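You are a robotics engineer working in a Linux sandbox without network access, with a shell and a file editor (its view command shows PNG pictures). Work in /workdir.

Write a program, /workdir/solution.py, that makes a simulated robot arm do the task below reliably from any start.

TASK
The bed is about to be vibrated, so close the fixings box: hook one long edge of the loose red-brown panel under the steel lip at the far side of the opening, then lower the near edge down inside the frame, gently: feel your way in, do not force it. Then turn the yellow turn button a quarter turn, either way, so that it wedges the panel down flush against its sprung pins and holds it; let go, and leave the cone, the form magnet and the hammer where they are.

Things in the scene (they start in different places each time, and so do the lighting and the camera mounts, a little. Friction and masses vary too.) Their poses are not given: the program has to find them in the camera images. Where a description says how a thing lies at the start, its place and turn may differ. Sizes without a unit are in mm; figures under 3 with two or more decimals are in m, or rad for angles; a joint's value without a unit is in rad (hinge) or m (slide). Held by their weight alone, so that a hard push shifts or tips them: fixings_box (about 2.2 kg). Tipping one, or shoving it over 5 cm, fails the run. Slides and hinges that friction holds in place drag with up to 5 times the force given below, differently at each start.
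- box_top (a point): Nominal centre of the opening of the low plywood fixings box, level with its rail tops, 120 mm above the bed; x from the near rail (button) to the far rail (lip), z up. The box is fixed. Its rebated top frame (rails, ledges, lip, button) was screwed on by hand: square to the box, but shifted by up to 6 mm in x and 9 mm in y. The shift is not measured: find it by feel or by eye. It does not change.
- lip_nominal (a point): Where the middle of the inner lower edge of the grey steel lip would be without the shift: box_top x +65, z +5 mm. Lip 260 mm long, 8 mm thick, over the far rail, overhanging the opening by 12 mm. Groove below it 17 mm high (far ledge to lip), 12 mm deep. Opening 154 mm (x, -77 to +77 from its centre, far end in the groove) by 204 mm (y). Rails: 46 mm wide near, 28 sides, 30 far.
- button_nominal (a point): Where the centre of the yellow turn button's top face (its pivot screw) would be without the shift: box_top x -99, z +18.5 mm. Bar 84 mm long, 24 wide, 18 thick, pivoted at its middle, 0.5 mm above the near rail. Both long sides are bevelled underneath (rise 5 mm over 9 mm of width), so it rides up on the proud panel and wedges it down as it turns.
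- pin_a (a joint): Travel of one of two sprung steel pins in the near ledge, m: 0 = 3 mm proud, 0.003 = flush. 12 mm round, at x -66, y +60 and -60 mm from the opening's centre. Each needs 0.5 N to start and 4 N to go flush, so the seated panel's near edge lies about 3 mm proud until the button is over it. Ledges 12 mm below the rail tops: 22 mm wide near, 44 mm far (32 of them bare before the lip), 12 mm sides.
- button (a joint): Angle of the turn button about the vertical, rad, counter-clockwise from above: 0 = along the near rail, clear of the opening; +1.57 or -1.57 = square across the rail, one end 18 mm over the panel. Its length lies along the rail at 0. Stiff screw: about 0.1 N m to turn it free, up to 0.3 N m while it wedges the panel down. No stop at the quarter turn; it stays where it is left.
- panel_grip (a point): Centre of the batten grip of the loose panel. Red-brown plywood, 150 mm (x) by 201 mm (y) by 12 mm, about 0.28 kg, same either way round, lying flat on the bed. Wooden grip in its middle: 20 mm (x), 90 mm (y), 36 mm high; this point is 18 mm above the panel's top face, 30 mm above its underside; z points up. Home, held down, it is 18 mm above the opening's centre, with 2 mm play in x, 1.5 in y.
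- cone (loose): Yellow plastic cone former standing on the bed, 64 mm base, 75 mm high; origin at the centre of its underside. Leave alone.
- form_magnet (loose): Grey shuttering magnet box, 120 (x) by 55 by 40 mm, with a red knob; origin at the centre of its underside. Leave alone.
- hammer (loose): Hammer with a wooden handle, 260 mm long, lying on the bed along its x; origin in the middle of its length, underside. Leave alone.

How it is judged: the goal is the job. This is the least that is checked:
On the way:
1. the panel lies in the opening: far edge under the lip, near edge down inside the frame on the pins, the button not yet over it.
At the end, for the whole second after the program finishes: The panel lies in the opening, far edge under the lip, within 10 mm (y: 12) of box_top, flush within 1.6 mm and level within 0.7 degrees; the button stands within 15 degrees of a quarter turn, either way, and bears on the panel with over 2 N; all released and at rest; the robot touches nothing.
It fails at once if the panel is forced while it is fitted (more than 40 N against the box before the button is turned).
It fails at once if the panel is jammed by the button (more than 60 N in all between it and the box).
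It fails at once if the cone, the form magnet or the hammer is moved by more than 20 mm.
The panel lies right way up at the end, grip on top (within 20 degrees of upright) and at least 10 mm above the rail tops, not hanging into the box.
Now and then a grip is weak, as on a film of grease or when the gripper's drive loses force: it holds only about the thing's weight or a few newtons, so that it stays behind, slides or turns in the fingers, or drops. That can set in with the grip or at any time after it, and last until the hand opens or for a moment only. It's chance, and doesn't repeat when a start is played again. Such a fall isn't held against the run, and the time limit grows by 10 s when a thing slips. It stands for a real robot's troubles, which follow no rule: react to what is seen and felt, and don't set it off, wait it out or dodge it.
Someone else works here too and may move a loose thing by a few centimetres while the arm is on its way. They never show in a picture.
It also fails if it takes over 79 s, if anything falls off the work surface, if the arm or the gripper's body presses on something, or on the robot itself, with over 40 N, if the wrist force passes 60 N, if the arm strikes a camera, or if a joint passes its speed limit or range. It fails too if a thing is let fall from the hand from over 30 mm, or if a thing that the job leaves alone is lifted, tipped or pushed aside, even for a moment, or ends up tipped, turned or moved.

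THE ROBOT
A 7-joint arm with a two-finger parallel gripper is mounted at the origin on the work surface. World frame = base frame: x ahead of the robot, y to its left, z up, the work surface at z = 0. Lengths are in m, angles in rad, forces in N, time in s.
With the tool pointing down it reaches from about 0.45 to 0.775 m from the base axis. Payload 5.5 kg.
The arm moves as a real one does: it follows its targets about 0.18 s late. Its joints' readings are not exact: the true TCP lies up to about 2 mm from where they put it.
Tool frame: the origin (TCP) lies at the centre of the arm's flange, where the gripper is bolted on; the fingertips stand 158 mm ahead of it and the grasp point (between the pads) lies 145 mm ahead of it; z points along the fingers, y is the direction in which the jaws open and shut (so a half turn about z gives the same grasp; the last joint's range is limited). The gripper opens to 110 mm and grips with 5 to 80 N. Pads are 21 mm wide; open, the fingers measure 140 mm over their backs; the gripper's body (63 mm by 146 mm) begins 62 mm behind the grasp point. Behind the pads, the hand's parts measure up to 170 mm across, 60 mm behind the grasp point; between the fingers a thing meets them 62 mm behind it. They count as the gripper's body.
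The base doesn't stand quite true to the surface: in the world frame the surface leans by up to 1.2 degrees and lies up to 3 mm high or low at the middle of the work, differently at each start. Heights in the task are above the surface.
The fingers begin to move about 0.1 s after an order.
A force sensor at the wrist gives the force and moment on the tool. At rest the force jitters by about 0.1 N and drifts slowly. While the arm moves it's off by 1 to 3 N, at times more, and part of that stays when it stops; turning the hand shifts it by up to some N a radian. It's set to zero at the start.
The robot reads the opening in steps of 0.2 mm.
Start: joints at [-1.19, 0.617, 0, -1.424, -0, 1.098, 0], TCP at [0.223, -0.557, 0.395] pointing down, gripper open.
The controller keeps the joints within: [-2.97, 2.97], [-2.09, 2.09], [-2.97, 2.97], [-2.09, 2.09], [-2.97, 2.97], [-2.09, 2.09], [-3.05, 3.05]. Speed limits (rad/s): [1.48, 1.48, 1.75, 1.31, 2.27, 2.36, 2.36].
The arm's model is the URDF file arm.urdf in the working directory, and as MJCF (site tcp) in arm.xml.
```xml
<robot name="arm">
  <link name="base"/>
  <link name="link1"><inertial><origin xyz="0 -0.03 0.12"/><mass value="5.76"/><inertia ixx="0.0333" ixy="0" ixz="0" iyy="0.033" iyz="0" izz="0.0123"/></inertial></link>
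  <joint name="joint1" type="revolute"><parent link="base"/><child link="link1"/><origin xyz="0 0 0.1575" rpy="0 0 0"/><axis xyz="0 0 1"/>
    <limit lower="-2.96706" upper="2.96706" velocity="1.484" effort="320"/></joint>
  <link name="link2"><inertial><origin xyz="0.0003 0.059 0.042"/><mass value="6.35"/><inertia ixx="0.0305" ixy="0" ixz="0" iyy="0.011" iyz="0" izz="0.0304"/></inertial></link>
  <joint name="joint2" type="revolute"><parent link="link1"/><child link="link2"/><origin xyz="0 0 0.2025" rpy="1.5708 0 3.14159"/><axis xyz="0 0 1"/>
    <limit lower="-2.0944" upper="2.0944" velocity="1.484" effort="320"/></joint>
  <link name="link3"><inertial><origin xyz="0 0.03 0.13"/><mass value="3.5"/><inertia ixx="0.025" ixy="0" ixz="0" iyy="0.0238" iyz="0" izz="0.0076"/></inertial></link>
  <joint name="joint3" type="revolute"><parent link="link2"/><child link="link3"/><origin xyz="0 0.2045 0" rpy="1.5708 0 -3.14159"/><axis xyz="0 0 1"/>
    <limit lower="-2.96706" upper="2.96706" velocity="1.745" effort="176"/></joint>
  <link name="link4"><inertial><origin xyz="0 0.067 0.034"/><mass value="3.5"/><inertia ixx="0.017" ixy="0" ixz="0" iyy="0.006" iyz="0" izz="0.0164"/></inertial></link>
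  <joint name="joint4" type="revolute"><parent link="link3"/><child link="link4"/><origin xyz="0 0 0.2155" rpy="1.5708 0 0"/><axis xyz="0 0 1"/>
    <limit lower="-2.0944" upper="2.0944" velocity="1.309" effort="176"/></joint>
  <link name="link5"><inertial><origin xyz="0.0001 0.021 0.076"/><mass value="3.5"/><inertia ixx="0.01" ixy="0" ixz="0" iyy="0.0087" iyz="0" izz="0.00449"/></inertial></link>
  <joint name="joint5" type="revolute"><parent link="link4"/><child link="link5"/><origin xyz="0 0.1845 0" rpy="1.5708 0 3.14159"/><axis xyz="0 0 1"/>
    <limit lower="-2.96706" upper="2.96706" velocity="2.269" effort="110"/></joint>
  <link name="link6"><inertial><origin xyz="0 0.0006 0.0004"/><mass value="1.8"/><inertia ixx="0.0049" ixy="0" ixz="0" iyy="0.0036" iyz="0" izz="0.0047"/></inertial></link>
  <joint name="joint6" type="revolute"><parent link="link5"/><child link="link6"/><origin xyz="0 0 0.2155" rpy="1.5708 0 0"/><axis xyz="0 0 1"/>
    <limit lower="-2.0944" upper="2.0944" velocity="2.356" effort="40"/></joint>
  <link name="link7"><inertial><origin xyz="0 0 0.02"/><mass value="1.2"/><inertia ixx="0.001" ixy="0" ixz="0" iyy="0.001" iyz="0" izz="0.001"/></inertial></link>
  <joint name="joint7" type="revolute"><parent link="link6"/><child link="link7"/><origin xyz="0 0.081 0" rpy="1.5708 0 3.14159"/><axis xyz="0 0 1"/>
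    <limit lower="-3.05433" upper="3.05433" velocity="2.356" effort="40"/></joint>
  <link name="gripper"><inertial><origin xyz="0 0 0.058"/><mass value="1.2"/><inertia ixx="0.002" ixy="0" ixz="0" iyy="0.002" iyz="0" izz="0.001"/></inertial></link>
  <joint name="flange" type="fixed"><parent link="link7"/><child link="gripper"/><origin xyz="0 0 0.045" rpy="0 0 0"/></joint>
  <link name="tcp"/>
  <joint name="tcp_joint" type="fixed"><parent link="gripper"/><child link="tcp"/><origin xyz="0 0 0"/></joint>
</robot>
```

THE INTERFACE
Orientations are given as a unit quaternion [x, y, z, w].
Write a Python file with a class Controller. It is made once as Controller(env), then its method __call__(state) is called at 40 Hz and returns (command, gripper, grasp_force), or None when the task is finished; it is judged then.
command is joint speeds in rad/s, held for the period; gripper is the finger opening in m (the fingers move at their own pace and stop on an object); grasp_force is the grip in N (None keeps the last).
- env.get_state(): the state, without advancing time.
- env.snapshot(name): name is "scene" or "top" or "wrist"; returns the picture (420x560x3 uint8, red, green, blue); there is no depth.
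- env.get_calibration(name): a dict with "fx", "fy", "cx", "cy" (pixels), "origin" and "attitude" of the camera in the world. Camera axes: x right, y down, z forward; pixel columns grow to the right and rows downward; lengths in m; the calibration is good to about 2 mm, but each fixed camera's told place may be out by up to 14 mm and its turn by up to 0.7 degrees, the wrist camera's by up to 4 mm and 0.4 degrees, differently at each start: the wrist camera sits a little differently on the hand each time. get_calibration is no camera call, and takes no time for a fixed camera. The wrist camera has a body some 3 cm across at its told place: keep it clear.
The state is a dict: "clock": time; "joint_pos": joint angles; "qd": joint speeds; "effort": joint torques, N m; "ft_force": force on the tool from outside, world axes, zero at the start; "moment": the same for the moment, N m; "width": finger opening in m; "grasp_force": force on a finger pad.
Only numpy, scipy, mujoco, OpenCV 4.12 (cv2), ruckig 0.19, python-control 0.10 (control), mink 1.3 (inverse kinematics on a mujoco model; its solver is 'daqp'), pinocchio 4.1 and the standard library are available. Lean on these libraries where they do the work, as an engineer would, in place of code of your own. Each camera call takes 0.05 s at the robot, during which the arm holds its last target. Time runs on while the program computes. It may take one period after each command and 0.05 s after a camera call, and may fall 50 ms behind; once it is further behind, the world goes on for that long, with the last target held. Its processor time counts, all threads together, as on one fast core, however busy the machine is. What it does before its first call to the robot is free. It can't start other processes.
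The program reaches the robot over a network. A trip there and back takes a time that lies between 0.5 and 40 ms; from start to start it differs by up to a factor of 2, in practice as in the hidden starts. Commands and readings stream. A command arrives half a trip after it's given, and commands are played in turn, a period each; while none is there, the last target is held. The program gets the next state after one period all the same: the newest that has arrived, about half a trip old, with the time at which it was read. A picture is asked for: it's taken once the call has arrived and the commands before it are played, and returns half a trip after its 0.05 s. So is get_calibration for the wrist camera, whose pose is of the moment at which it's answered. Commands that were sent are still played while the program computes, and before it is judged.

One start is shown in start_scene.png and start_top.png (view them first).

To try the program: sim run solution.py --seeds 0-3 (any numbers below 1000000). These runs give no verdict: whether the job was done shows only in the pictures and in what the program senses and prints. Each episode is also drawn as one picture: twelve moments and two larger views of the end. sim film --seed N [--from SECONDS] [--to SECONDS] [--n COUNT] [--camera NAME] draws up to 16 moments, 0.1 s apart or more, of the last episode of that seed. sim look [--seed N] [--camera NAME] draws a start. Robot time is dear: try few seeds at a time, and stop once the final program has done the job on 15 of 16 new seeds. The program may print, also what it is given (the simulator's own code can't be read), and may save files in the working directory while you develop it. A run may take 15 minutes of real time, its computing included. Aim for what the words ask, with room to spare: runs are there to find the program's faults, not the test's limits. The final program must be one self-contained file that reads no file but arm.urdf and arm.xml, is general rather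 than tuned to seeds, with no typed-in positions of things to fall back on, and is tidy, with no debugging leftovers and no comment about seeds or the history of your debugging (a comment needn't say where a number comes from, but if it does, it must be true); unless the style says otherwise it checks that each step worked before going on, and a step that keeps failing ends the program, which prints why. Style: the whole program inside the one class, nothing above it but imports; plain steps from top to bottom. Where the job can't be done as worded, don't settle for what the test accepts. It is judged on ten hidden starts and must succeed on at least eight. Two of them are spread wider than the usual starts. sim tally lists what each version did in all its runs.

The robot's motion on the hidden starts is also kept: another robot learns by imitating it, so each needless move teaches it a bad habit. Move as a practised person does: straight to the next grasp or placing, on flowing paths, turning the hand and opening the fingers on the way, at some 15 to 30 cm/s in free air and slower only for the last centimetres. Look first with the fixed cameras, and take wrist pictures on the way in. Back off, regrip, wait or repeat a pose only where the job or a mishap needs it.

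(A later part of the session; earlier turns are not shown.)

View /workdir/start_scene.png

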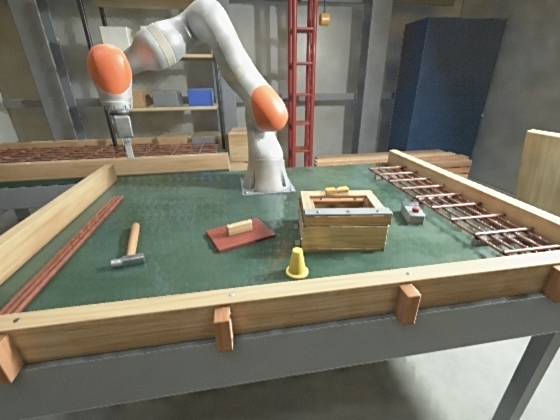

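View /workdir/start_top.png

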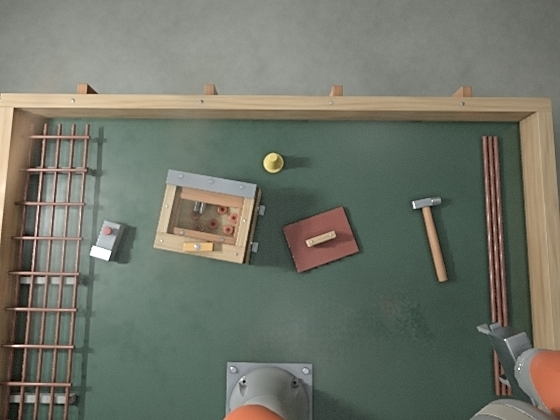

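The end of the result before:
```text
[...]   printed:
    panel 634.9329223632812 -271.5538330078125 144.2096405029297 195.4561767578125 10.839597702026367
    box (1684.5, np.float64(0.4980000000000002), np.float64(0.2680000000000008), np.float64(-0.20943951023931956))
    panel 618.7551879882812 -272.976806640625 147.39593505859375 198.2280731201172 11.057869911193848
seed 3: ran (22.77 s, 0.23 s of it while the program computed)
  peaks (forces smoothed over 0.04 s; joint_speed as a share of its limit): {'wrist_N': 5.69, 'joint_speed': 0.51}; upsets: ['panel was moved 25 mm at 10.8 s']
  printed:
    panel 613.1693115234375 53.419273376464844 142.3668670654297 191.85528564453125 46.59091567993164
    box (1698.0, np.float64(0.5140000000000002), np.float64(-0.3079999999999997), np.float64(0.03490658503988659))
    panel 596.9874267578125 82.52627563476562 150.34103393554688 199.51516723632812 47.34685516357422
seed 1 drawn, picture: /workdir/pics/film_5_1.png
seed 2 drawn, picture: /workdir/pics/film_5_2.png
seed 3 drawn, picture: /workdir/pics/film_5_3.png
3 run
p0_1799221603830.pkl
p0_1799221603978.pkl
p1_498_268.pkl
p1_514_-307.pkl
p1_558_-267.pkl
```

```bash
cd /workdir; python -c "
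import cv2,numpy as np,pickle,glob
for n,f in enumerate(sorted(glob.glob('data/p1*'))):
  d=pickle.load(open(f,'rb')); ims=[]
  for i,p in enumerate(d['pics']):
    if i<3: continue
    im=p['im'][...,::-1].copy(); cv2.putText(im,'%d %s'%(i,p['tag']),(5,410),0,.7,(255,255,255),2); ims.append(im)
  while len(ims)%4: ims.append(0*ims[0])
  cv2.imwrite('m%d.png'%n,np.vstack([np.hstack(ims[i:i+4]) for i in range(0,len(ims),4)]))
"
```

View /workdir/m2.png

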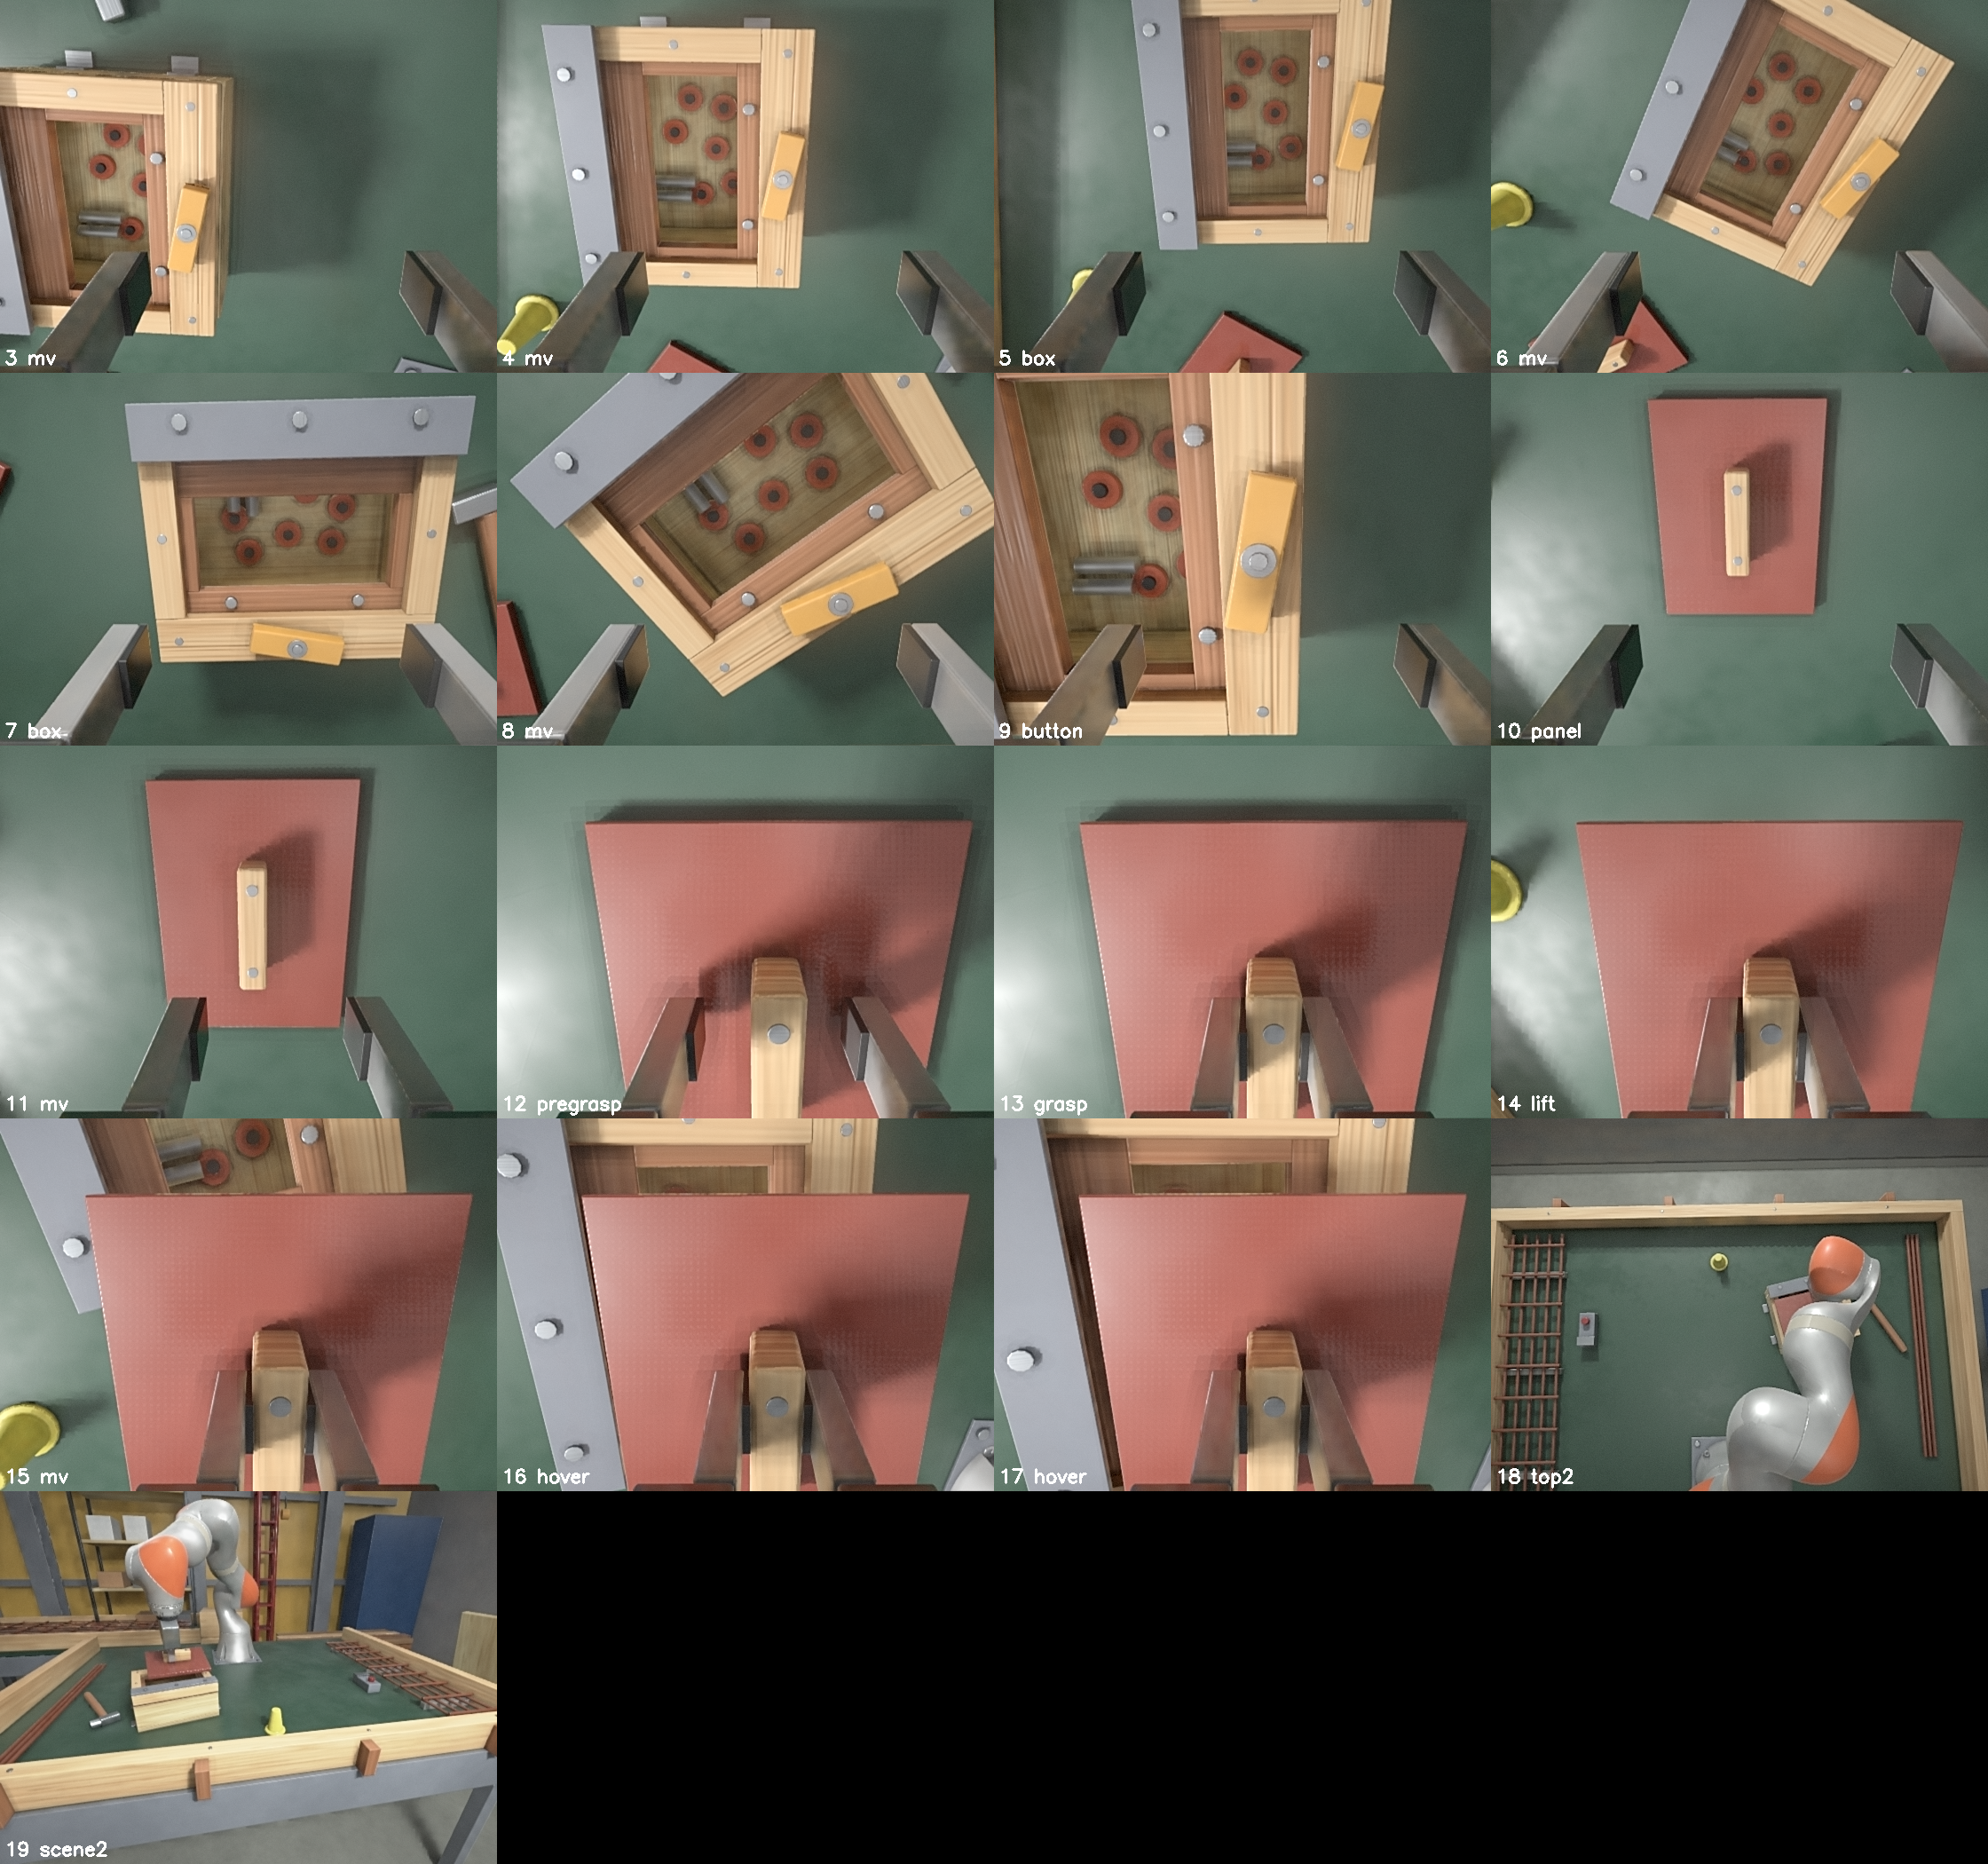

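```bash
cd /workdir; cat > dev/z.py <<'E'
import cv2,numpy as np,pickle,glob
import matplotlib; matplotlib.use('Agg'); import matplotlib.pyplot as plt
fs=sorted(glob.glob('data/p1*')); D=[pickle.load(open(f,'rb')) for f in fs]
P=D[2]['pics']
c=[P[17]['im'][:140,:186],P[17]['im'][:140,374:],P[3]['im'][60:200,120:306],P[7]['im'][10:150,120:306],P[9]['im'][100:240,200:386],P[13]['im'][50:190,70:256],D[0]['pics'][17]['im'][:140,:186],D[0]['pics'][17]['im'][:140,374:],D[1]['pics'][17]['im'][:140,374:]]
c=[cv2.resize(x,None,fx=3,fy=3,interpolation=cv2.INTER_NEAREST) for x in c]
cv2.imwrite('m.png',np.vstack([np.hstack(c[i:i+3]) for i in (0,3,6)])[...,::-1])
L=D[2]['log']; t=np.array([l[0]['clock'] for l in L]); f,a=plt.subplots(5,1,figsize=(16,14))
a[0].plot(t,[l[0]['ft_force'] for l in L]); a[1].plot(t,[l[0]['moment'] for l in L]); a[2].plot(t,[l[0]['qd'] for l in L]);
a[3].plot(t,[l[1]-l[0]['joint_pos'] for l in L]); a[4].plot(t,[l[0]['width']*1000 for l in L]); a[4].plot(t,[l[0]['grasp_force'] for l in L])
for x in a: x.grid()
plt.tight_layout(); plt.savefig('m2.png',dpi=90)
print([(round(p['a']['clock'],3),round(p['b']['clock'],3)) for p in P])
print(L[-1])
E
python dev/z.py
```

View /workdir/m.png

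View /workdir/m2.png

```text
[(0.017, 0.092), (0.017, 0.167), (0.017, 0.25), (2.283, 2.367), (2.767, 2.85), (4.25, 4.333), (5.233, 5.308), (6.808, 6.883), (7.883, 7.958), (9.358, 9.442), (12.142, 12.225), (13.025, 13.108), (14.408, 14.492), (15.492, 15.567), (17.067, 17.142), (18.442, 18.517), (19.717, 19.8), (21.1, 21.183), (21.1, 21.258), (21.1, 21.333)]
({'clock': 21.075, 'joint_pos': array([-4.16965949e-01,  8.59841164e-01,  1.23168434e-05, -1.15669335e+00,
       -1.56388669e-01,  1.34172087e+00,  9.96553938e-01]), 'qd': array([ 1.26709212e-03,  2.01310837e-03,  2.64479773e-05,  1.60360860e-03,
       -2.68443798e-04, -1.52343721e-03, -3.05902025e-03]), 'effort': array([ 5.82717165e-01, -7.28348594e+01, -8.12299263e-01,  2.56733150e+01,
       -1.15910461e+00,  9.49403984e-01, -2.20436529e-02]), 'ft_force': array([-0.12878422, -0.11586192, -3.70570845]), 'moment': array([ 0.0472868 , -0.57737631,  0.00236476]), 'grasp_force': 39.848231077194214, 'width': 0.019747}, array([-4.16964592e-01,  8.59699794e-01,  7.45536040e-22, -1.15656280e+00,
       -1.56433525e-01,  1.34181794e+00,  9.96550128e-01]), array([ 0.55237676, -0.28964207,  0.2       ,  1.78023584, -0.05443115,
        0.25607844]))
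```

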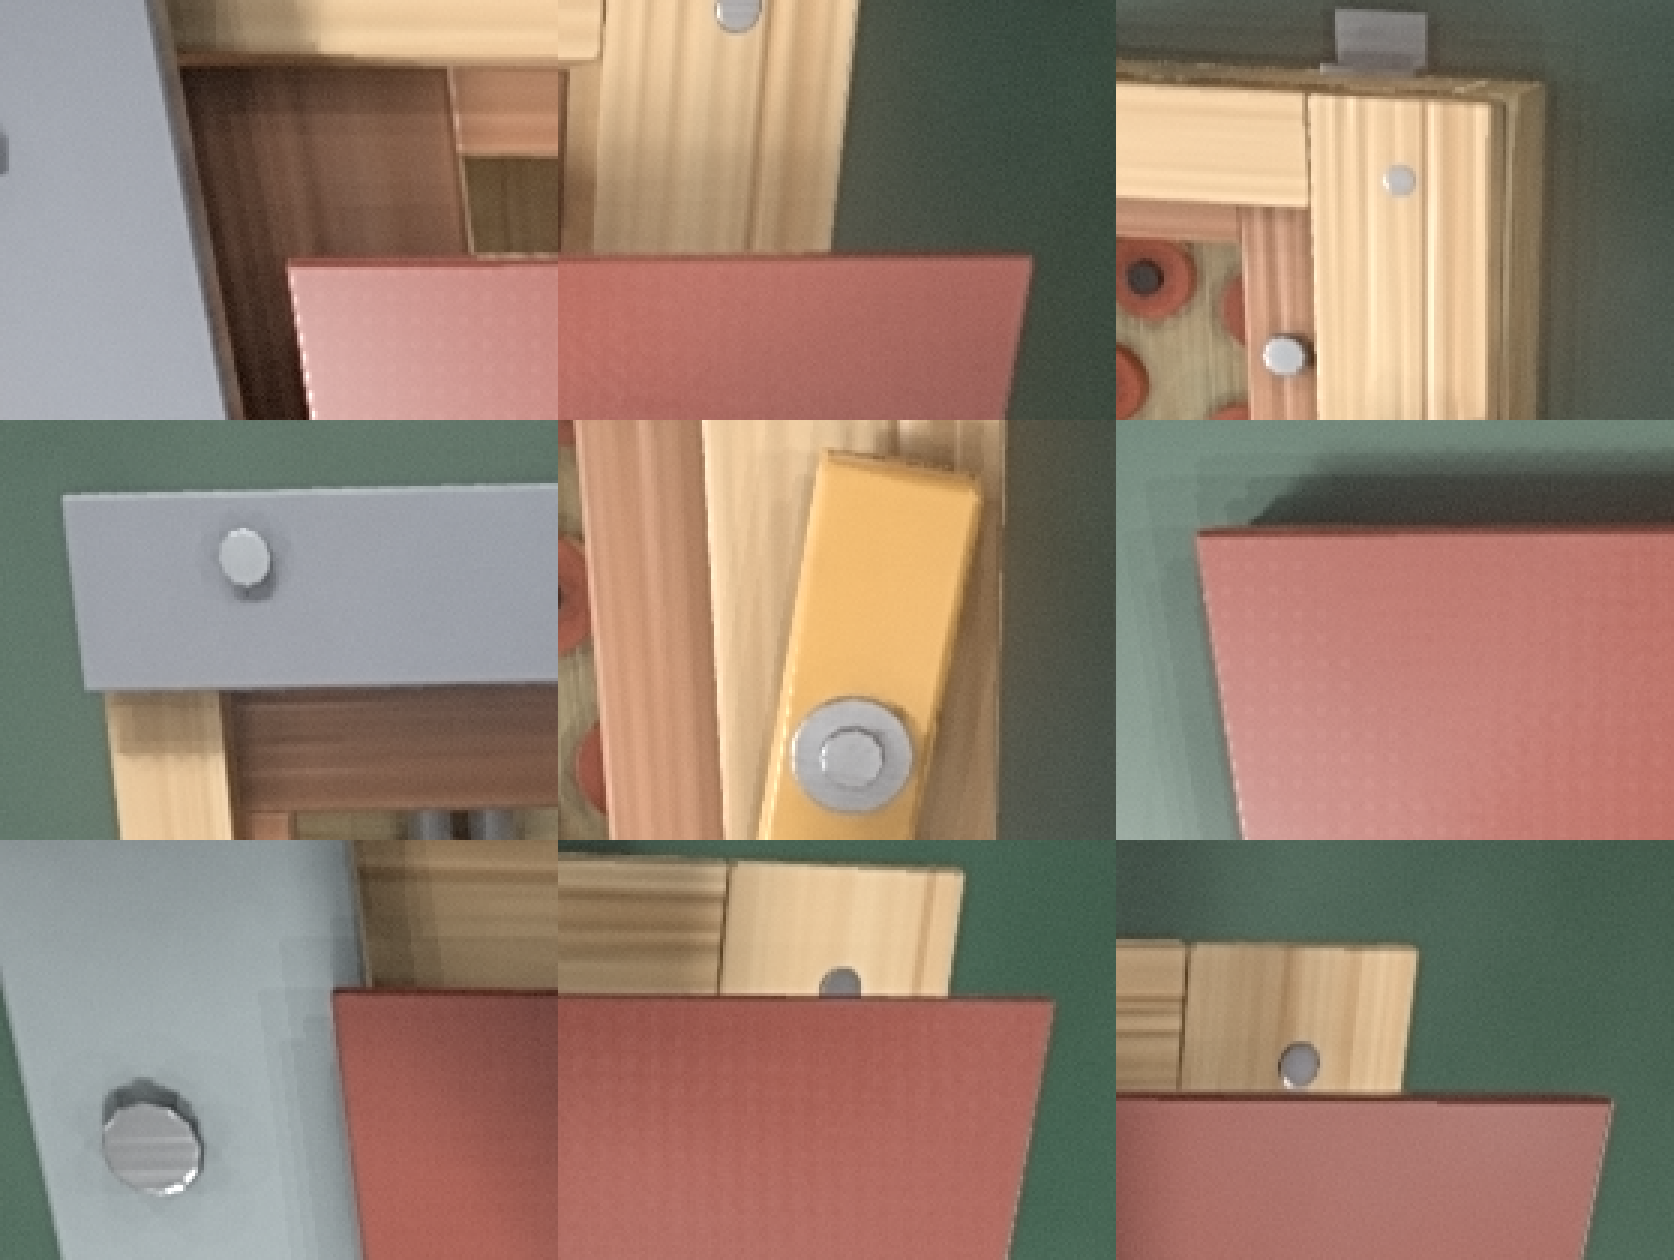

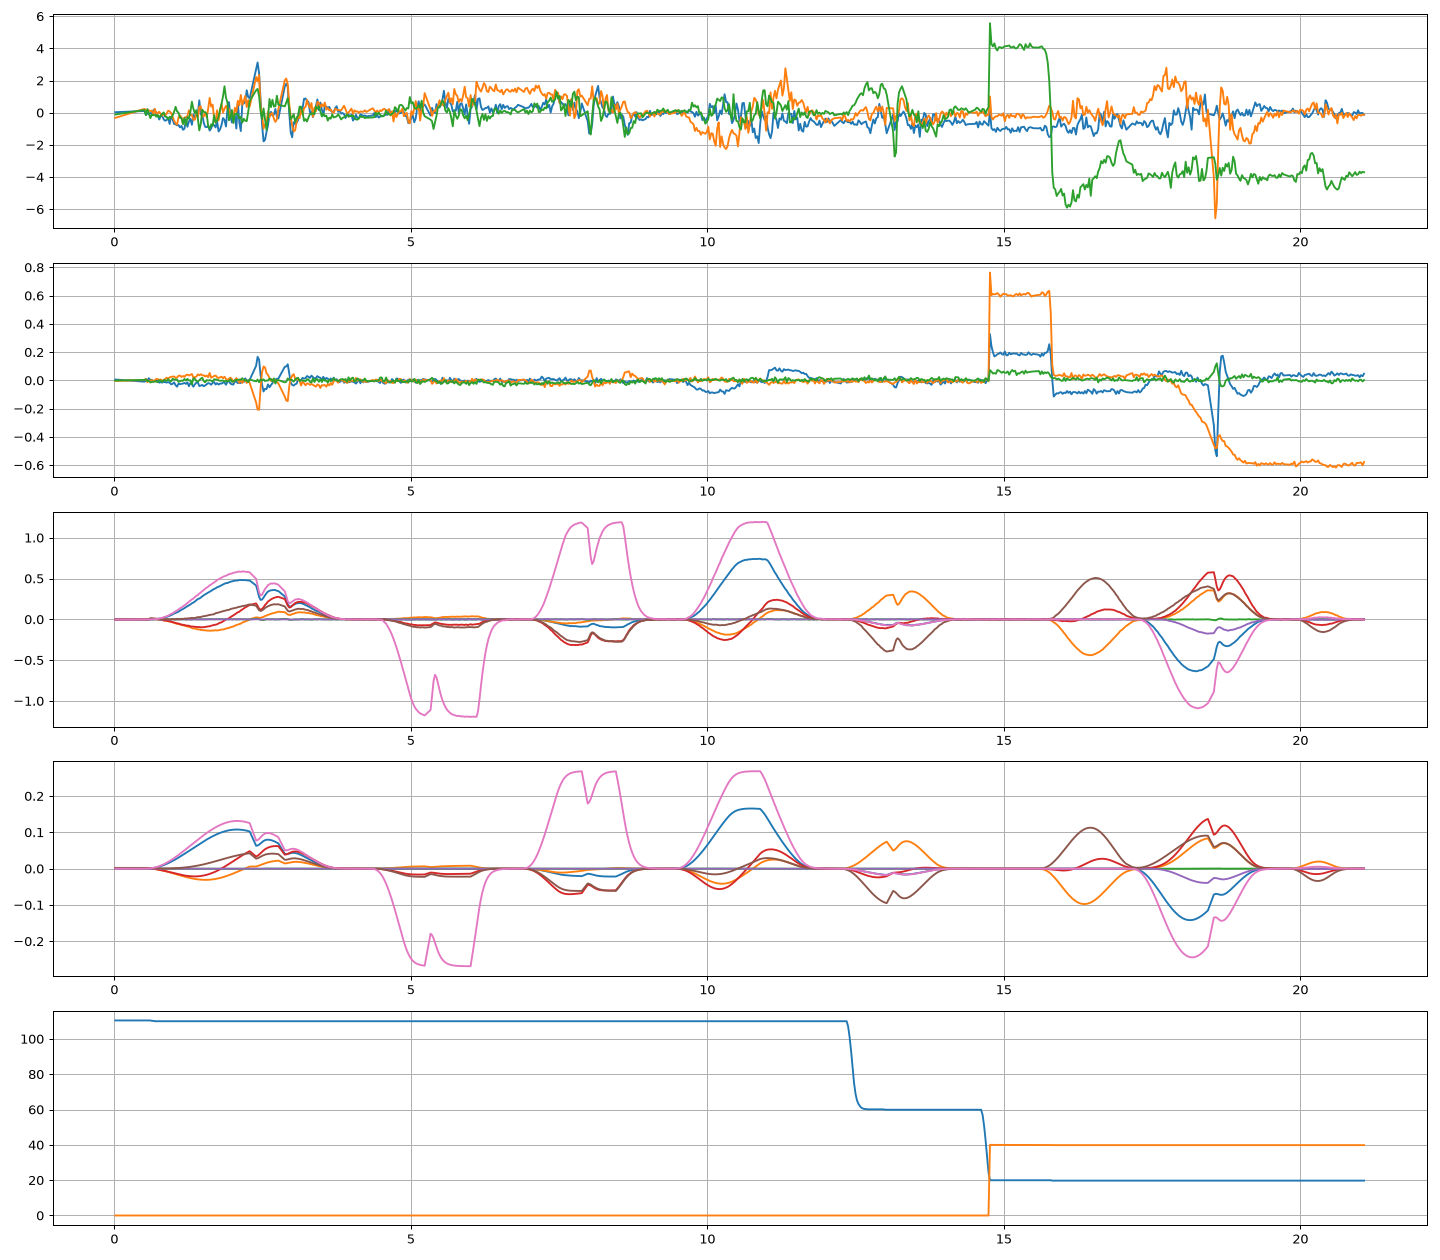

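```bash
cd /workdir; cat > dev/fit0.py <<'E'
import cv2,numpy as np,pickle,glob,mujoco,time
from scipy.spatial.transform import Rotation as Rot
m=mujoco.MjModel.from_xml_path('arm.xml'); d=mujoco.MjData(m)
def fk(q):
    d.qpos[:]=q; mujoco.mj_kinematics(m,d)
    T=np.eye(4); T[:3,:3]=d.site_xmat[0].reshape(3,3); T[:3,3]=d.site_xpos[0]+0.145*T[:3,2]; return T
def pose(p,r=(0,0,0)):
    T=np.eye(4); T[:3,:3]=Rot.from_rotvec(r).as_matrix(); T[:3,3]=p; return T
def vec(T): return np.r_[T[:3,3],Rot.from_matrix(T[:3,:3]).as_rotvec()]
def show(T): v=vec(T); return np.round(np.r_[v[:3]*1e3,np.degrees([np.arcsin(T[0,2]),np.arcsin(T[1,2]),np.arctan2(T[1,0],T[0,0])])],2)
np.set_printoptions(suppress=True,linewidth=200)
inv=np.linalg.inv
def edge(a,b,cue,depth=0,step=6):
    a,b=np.array(a,float),np.array(b,float); L=np.linalg.norm(b-a); n=max(3,int(L/step)); t=(b-a)/L
    p=a+np.outer((np.arange(n)+.7)/(n+.4),b-a)
    return np.c_[p/1e3,np.tile(np.r_[t[1],-t[0],0,t,cue,depth/1e3],(n,1))]
def loop(pts,z,cue,depth=0,step=6): return np.vstack([edge((*a,z),(*b,z),cue,depth,step) for a,b in zip(pts,pts[1:])])
def rect(x0,x1,y0,y1): return [(x0,y0),(x1,y0),(x1,y1),(x0,y1),(x0,y0)]
PANEL=loop(rect(-75,75,-100.5,100.5),0,(0,4,-4),12)
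BOX=np.vstack([loop(rect(65,107,-130,130),13,(1.5,0,-6)),
   loop([(60,130),(-123,130),(-123,-130),(60,-130)],0,(2,2,0)),
   loop([(60,-102),(-77,-102),(-77,102),(60,102)],0,(2,-5,0)),
   loop(rect(-55,33,-90,90)[::-1],-12,(1,3,0),np.nan)])
def project(c,P): return P[...,:2]/P[...,2:]*c['fx']+[c['cx'],c['cy']]
def hidden(cam,Pw,blocks):
    h=np.zeros(len(Pw),bool)
    for T,lo,hi in blocks:
        o=(cam[:3,3]-T[:3,3])@T[:3,:3]; dd=(Pw-cam[:3,3])@T[:3,:3]+1e-12
        a,b=(np.array(lo)/1e3-o)/dd,(np.array(hi)/1e3-o)/dd
        h|=np.minimum(a,b).max(1)<np.minimum(np.maximum(a,b).min(1),1)
    return h
def scan(im,c,cam,T,E,blocks,reach):
    C=inv(cam)@T; R=C[:3,:3]; eye=-R.T@C[:3,3]
    P=E[:,:3].copy(); side=np.sum(E[:,3:6]*(eye-P),1)>0; P[side,2]-=E[side,12]
    Pc=P@R.T+C[:3,3]; uv=project(c,Pc)
    ok=(Pc[:,2]>.05)&np.all((uv>4)&(uv<[555,415]),1)&~hidden(cam,P@T[:3,:3].T+T[:3,3],blocks)
    P,Pc,uv,E=P[ok],Pc[ok],uv[ok],E[ok]
    t=project(c,Pc+1e-4*E[:,6:9]@R.T)-uv; n=np.c_[t[:,1],-t[:,0]]; n/=np.linalg.norm(n,axis=1)[:,None]
    n*=np.sign(np.sum(n*(project(c,Pc+1e-4*E[:,3:6]@R.T)-uv),1))[:,None]
    g=np.c_[n,-np.sum(n*Pc[:,:2],1)/Pc[:,2]]*c['fx']/Pc[:,2:]@R
    J=np.c_[g,np.cross(P,g)]
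    s=np.arange(-reach-2,reach+3); xy=(uv[:,None]+s[:,None]*n[:,None]).astype('f')
    col=cv2.remap(im,xy,None,cv2.INTER_LINEAR,borderMode=cv2.BORDER_REPLICATE).astype('f')
    l=np.log(col+8); f=l[...,1]*(E[:,9:10]-E[:,10:11]+E[:,11:12])+l[...,0]*E[:,10:11]-l[...,2]*E[:,11:12]
    r=(f[:,:-4]+f[:,1:-3]-f[:,3:-1]-f[:,4:])/2
    return J,r,col,uv,n
def fit(im,c,cam,T0,cov,E,blocks,span=0,turn=0,dbg=None):
    T=T0
    if span:
        J,r,*_=scan(im,c,cam,T,E,blocks,130)
        k=span/12; r=np.tanh(np.maximum(cv2.dilate(r,np.ones((1,2*int(k*np.abs(J[:,:2]).max()*.7)+3))),0)).astype('f')
        G=np.stack(np.meshgrid(*[np.linspace(-span,span,25)]*2,np.linspace(-turn,turn,7)),-1).reshape(-1,3).astype('f')
        idx=np.clip((G@J[::2,[0,1,5]].T.astype('f')+130.5).astype(int),0,260)
        sc=r[::2][np.arange(idx.shape[1]),idx].sum(1)-np.sum((G/[span,span,turn])**2,1)
        b=G[sc.argmax()]; T=T@pose((b[0],b[1],0),(0,0,b[2]))
    for reach in (12,8,5,3,3):
        J,r,col,uv,n=scan(im,c,cam,T,E,blocks,reach)
        s=np.arange(-reach,reach+1); k=np.argmax(r*np.exp(-.5*(s/reach)**2),1); i=np.arange(len(k))
        w=np.clip(r[i,k],0,1)**2; e=s[k]*1.
        if reach==3:
            dirn=col[:,:2].mean(1)-col[:,-2:].mean(1); g=np.maximum(np.einsum('nsc,nc->ns',col[:,1:-3]-col[:,3:-1],dirn),0)**2+1e-6
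            e=g@s/g.sum(1)
        x=np.zeros(6); x0=vec(inv(T0)@T); A=inv(cov)
        for it in range(4):
            ww=w/(1+((e-J@x)/(reach/3*(2 if it==0 else 1)))**2)**2/2.0**2
            H=J.T@(J*ww[:,None])+A; x=np.linalg.solve(H,J.T@(ww*e)-A@x0)
        T=T@pose(x[:3],x[3:])
    res=e-J@x; good=(w>.1)&(abs(res)<1.5)
    if dbg is not None:
        for p,q,g_ in zip(uv,uv+n*e[:,None],good):
            cv2.circle(dbg,tuple(np.int32((q*2+.5)*16)),24,(0,255,0) if g_ else (0,0,255),-1,cv2.LINE_AA,4)
    return T,inv(H),good.mean(),good.sum(),res[good].std()
def fingers(H,w): return [(H,(-14,w*500-3,-90),(14,w*500+20,16)),(H,(-14,-w*500-20,-90),(14,-w*500+3,16))]
def cov(a,z,t,y): return np.diag(np.r_[a/1e3,a/1e3,z/1e3,np.radians([t,t,y])]**2)
if __name__=='__main__':
  for n,f in enumerate(sorted(glob.glob('data/p1*'))):
    D=pickle.load(open(f,'rb')); c=D['cal']['wrist']; ims=[]; L=D['log']
    bx,by,ba=D['box']; B0=pose((bx,by,.12),(0,0,ba)); px,py,pa=D['panel']; P0=pose((px,py,.012),(0,0,pa-np.pi/2)); held=None
    for i,p in enumerate(D['pics']):
        if i<3 or i>17: continue
        b=p['b']; a=p['a']
        tq=[l[0] for l in L]+[b]; tq.sort(key=lambda s:s['clock']); tt=[s['clock'] for s in tq]
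        from scipy.interpolate import CubicHermiteSpline as CH
        q=CH([a['clock'],b['clock']],[a['joint_pos'],b['joint_pos']],[a['qd'],b['qd']])(b['clock']-.05)
        H=fk(q); cam=H@D['he']; bl=fingers(H,b['width']); dbg=cv2.resize(p['im'][...,::-1],None,fx=2,fy=2); t0=time.process_time()
        if 10<=i:
            T,C,g,ng,rs=fit(p['im'],c,cam,P0 if i<14 else H@held,cov(20,5,2,5),PANEL,bl,.04 if i<14 else 0,.1,dbg); held=inv(H)@T
            print(i,p['tag'],'panel',show(T) if i<13 else show(pose((0,0,0),(np.pi,0,0))@held),round(g,2),ng,round(rs,2)); bl=bl+[(T,(-77,-102,-12),(77,102,0))]
        if i<10 or i>14:
            T,C,g,ng,rs=fit(p['im'],c,cam,B0,cov(20,4,1,2),BOX,bl,.04,.05,dbg)
            print(i,p['tag'],'box',show(T),round(g,2),ng,round(rs,2),np.round(np.sqrt(np.diag(C))*[1e3,1e3,1e3,57,57,57],2),round(time.process_time()-t0,3))
        if i in (3,5,7,9,12,15,16,17,10): ims.append(dbg)
    cv2.imwrite('m%d.png'%n,cv2.resize(np.vstack([np.hstack(ims[i:i+3]) for i in (0,3,6)]),None,fx=.6,fy=.6,interpolation=cv2.INTER_AREA)); print()
E
OMP_NUM_THREADS=1 python dev/fit0.py
```

View /workdir/m0.png

```text
Traceback (most recent call last):
  File "/workdir/dev/fit0.py", line 90, in <module>
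    T,C,g,ng,rs=fit(p['im'],c,cam,B0,cov(20,4,1,2),BOX,bl,.04,.05,dbg)
                ~~~^^^^^^^^^^^^^^^^^^^^^^^^^^^^^^^^^^^^^^^^^^^^^^^^^^^
  File "/workdir/dev/fit0.py", line 50, in fit
    J,r,*_=scan(im,c,cam,T,E,blocks,130)
           ~~~~^^^^^^^^^^^^^^^^^^^^^^^^^
  File "/workdir/dev/fit0.py", line 43, in scan
    col=cv2.remap(im,xy,None,cv2.INTER_LINEAR,borderMode=cv2.BORDER_REPLICATE).astype('f')
        ~~~~~~~~~^^^^^^^^^^^^^^^^^^^^^^^^^^^^^^^^^^^^^^^^^^^^^^^^^^^^^^^^^^^^^
cv2.error: OpenCV(4.12.0) /io/opencv/modules/imgproc/src/imgwarp.cpp:1703: error: (-215:Assertion failed) !_map1.empty() in function 'remap'
```

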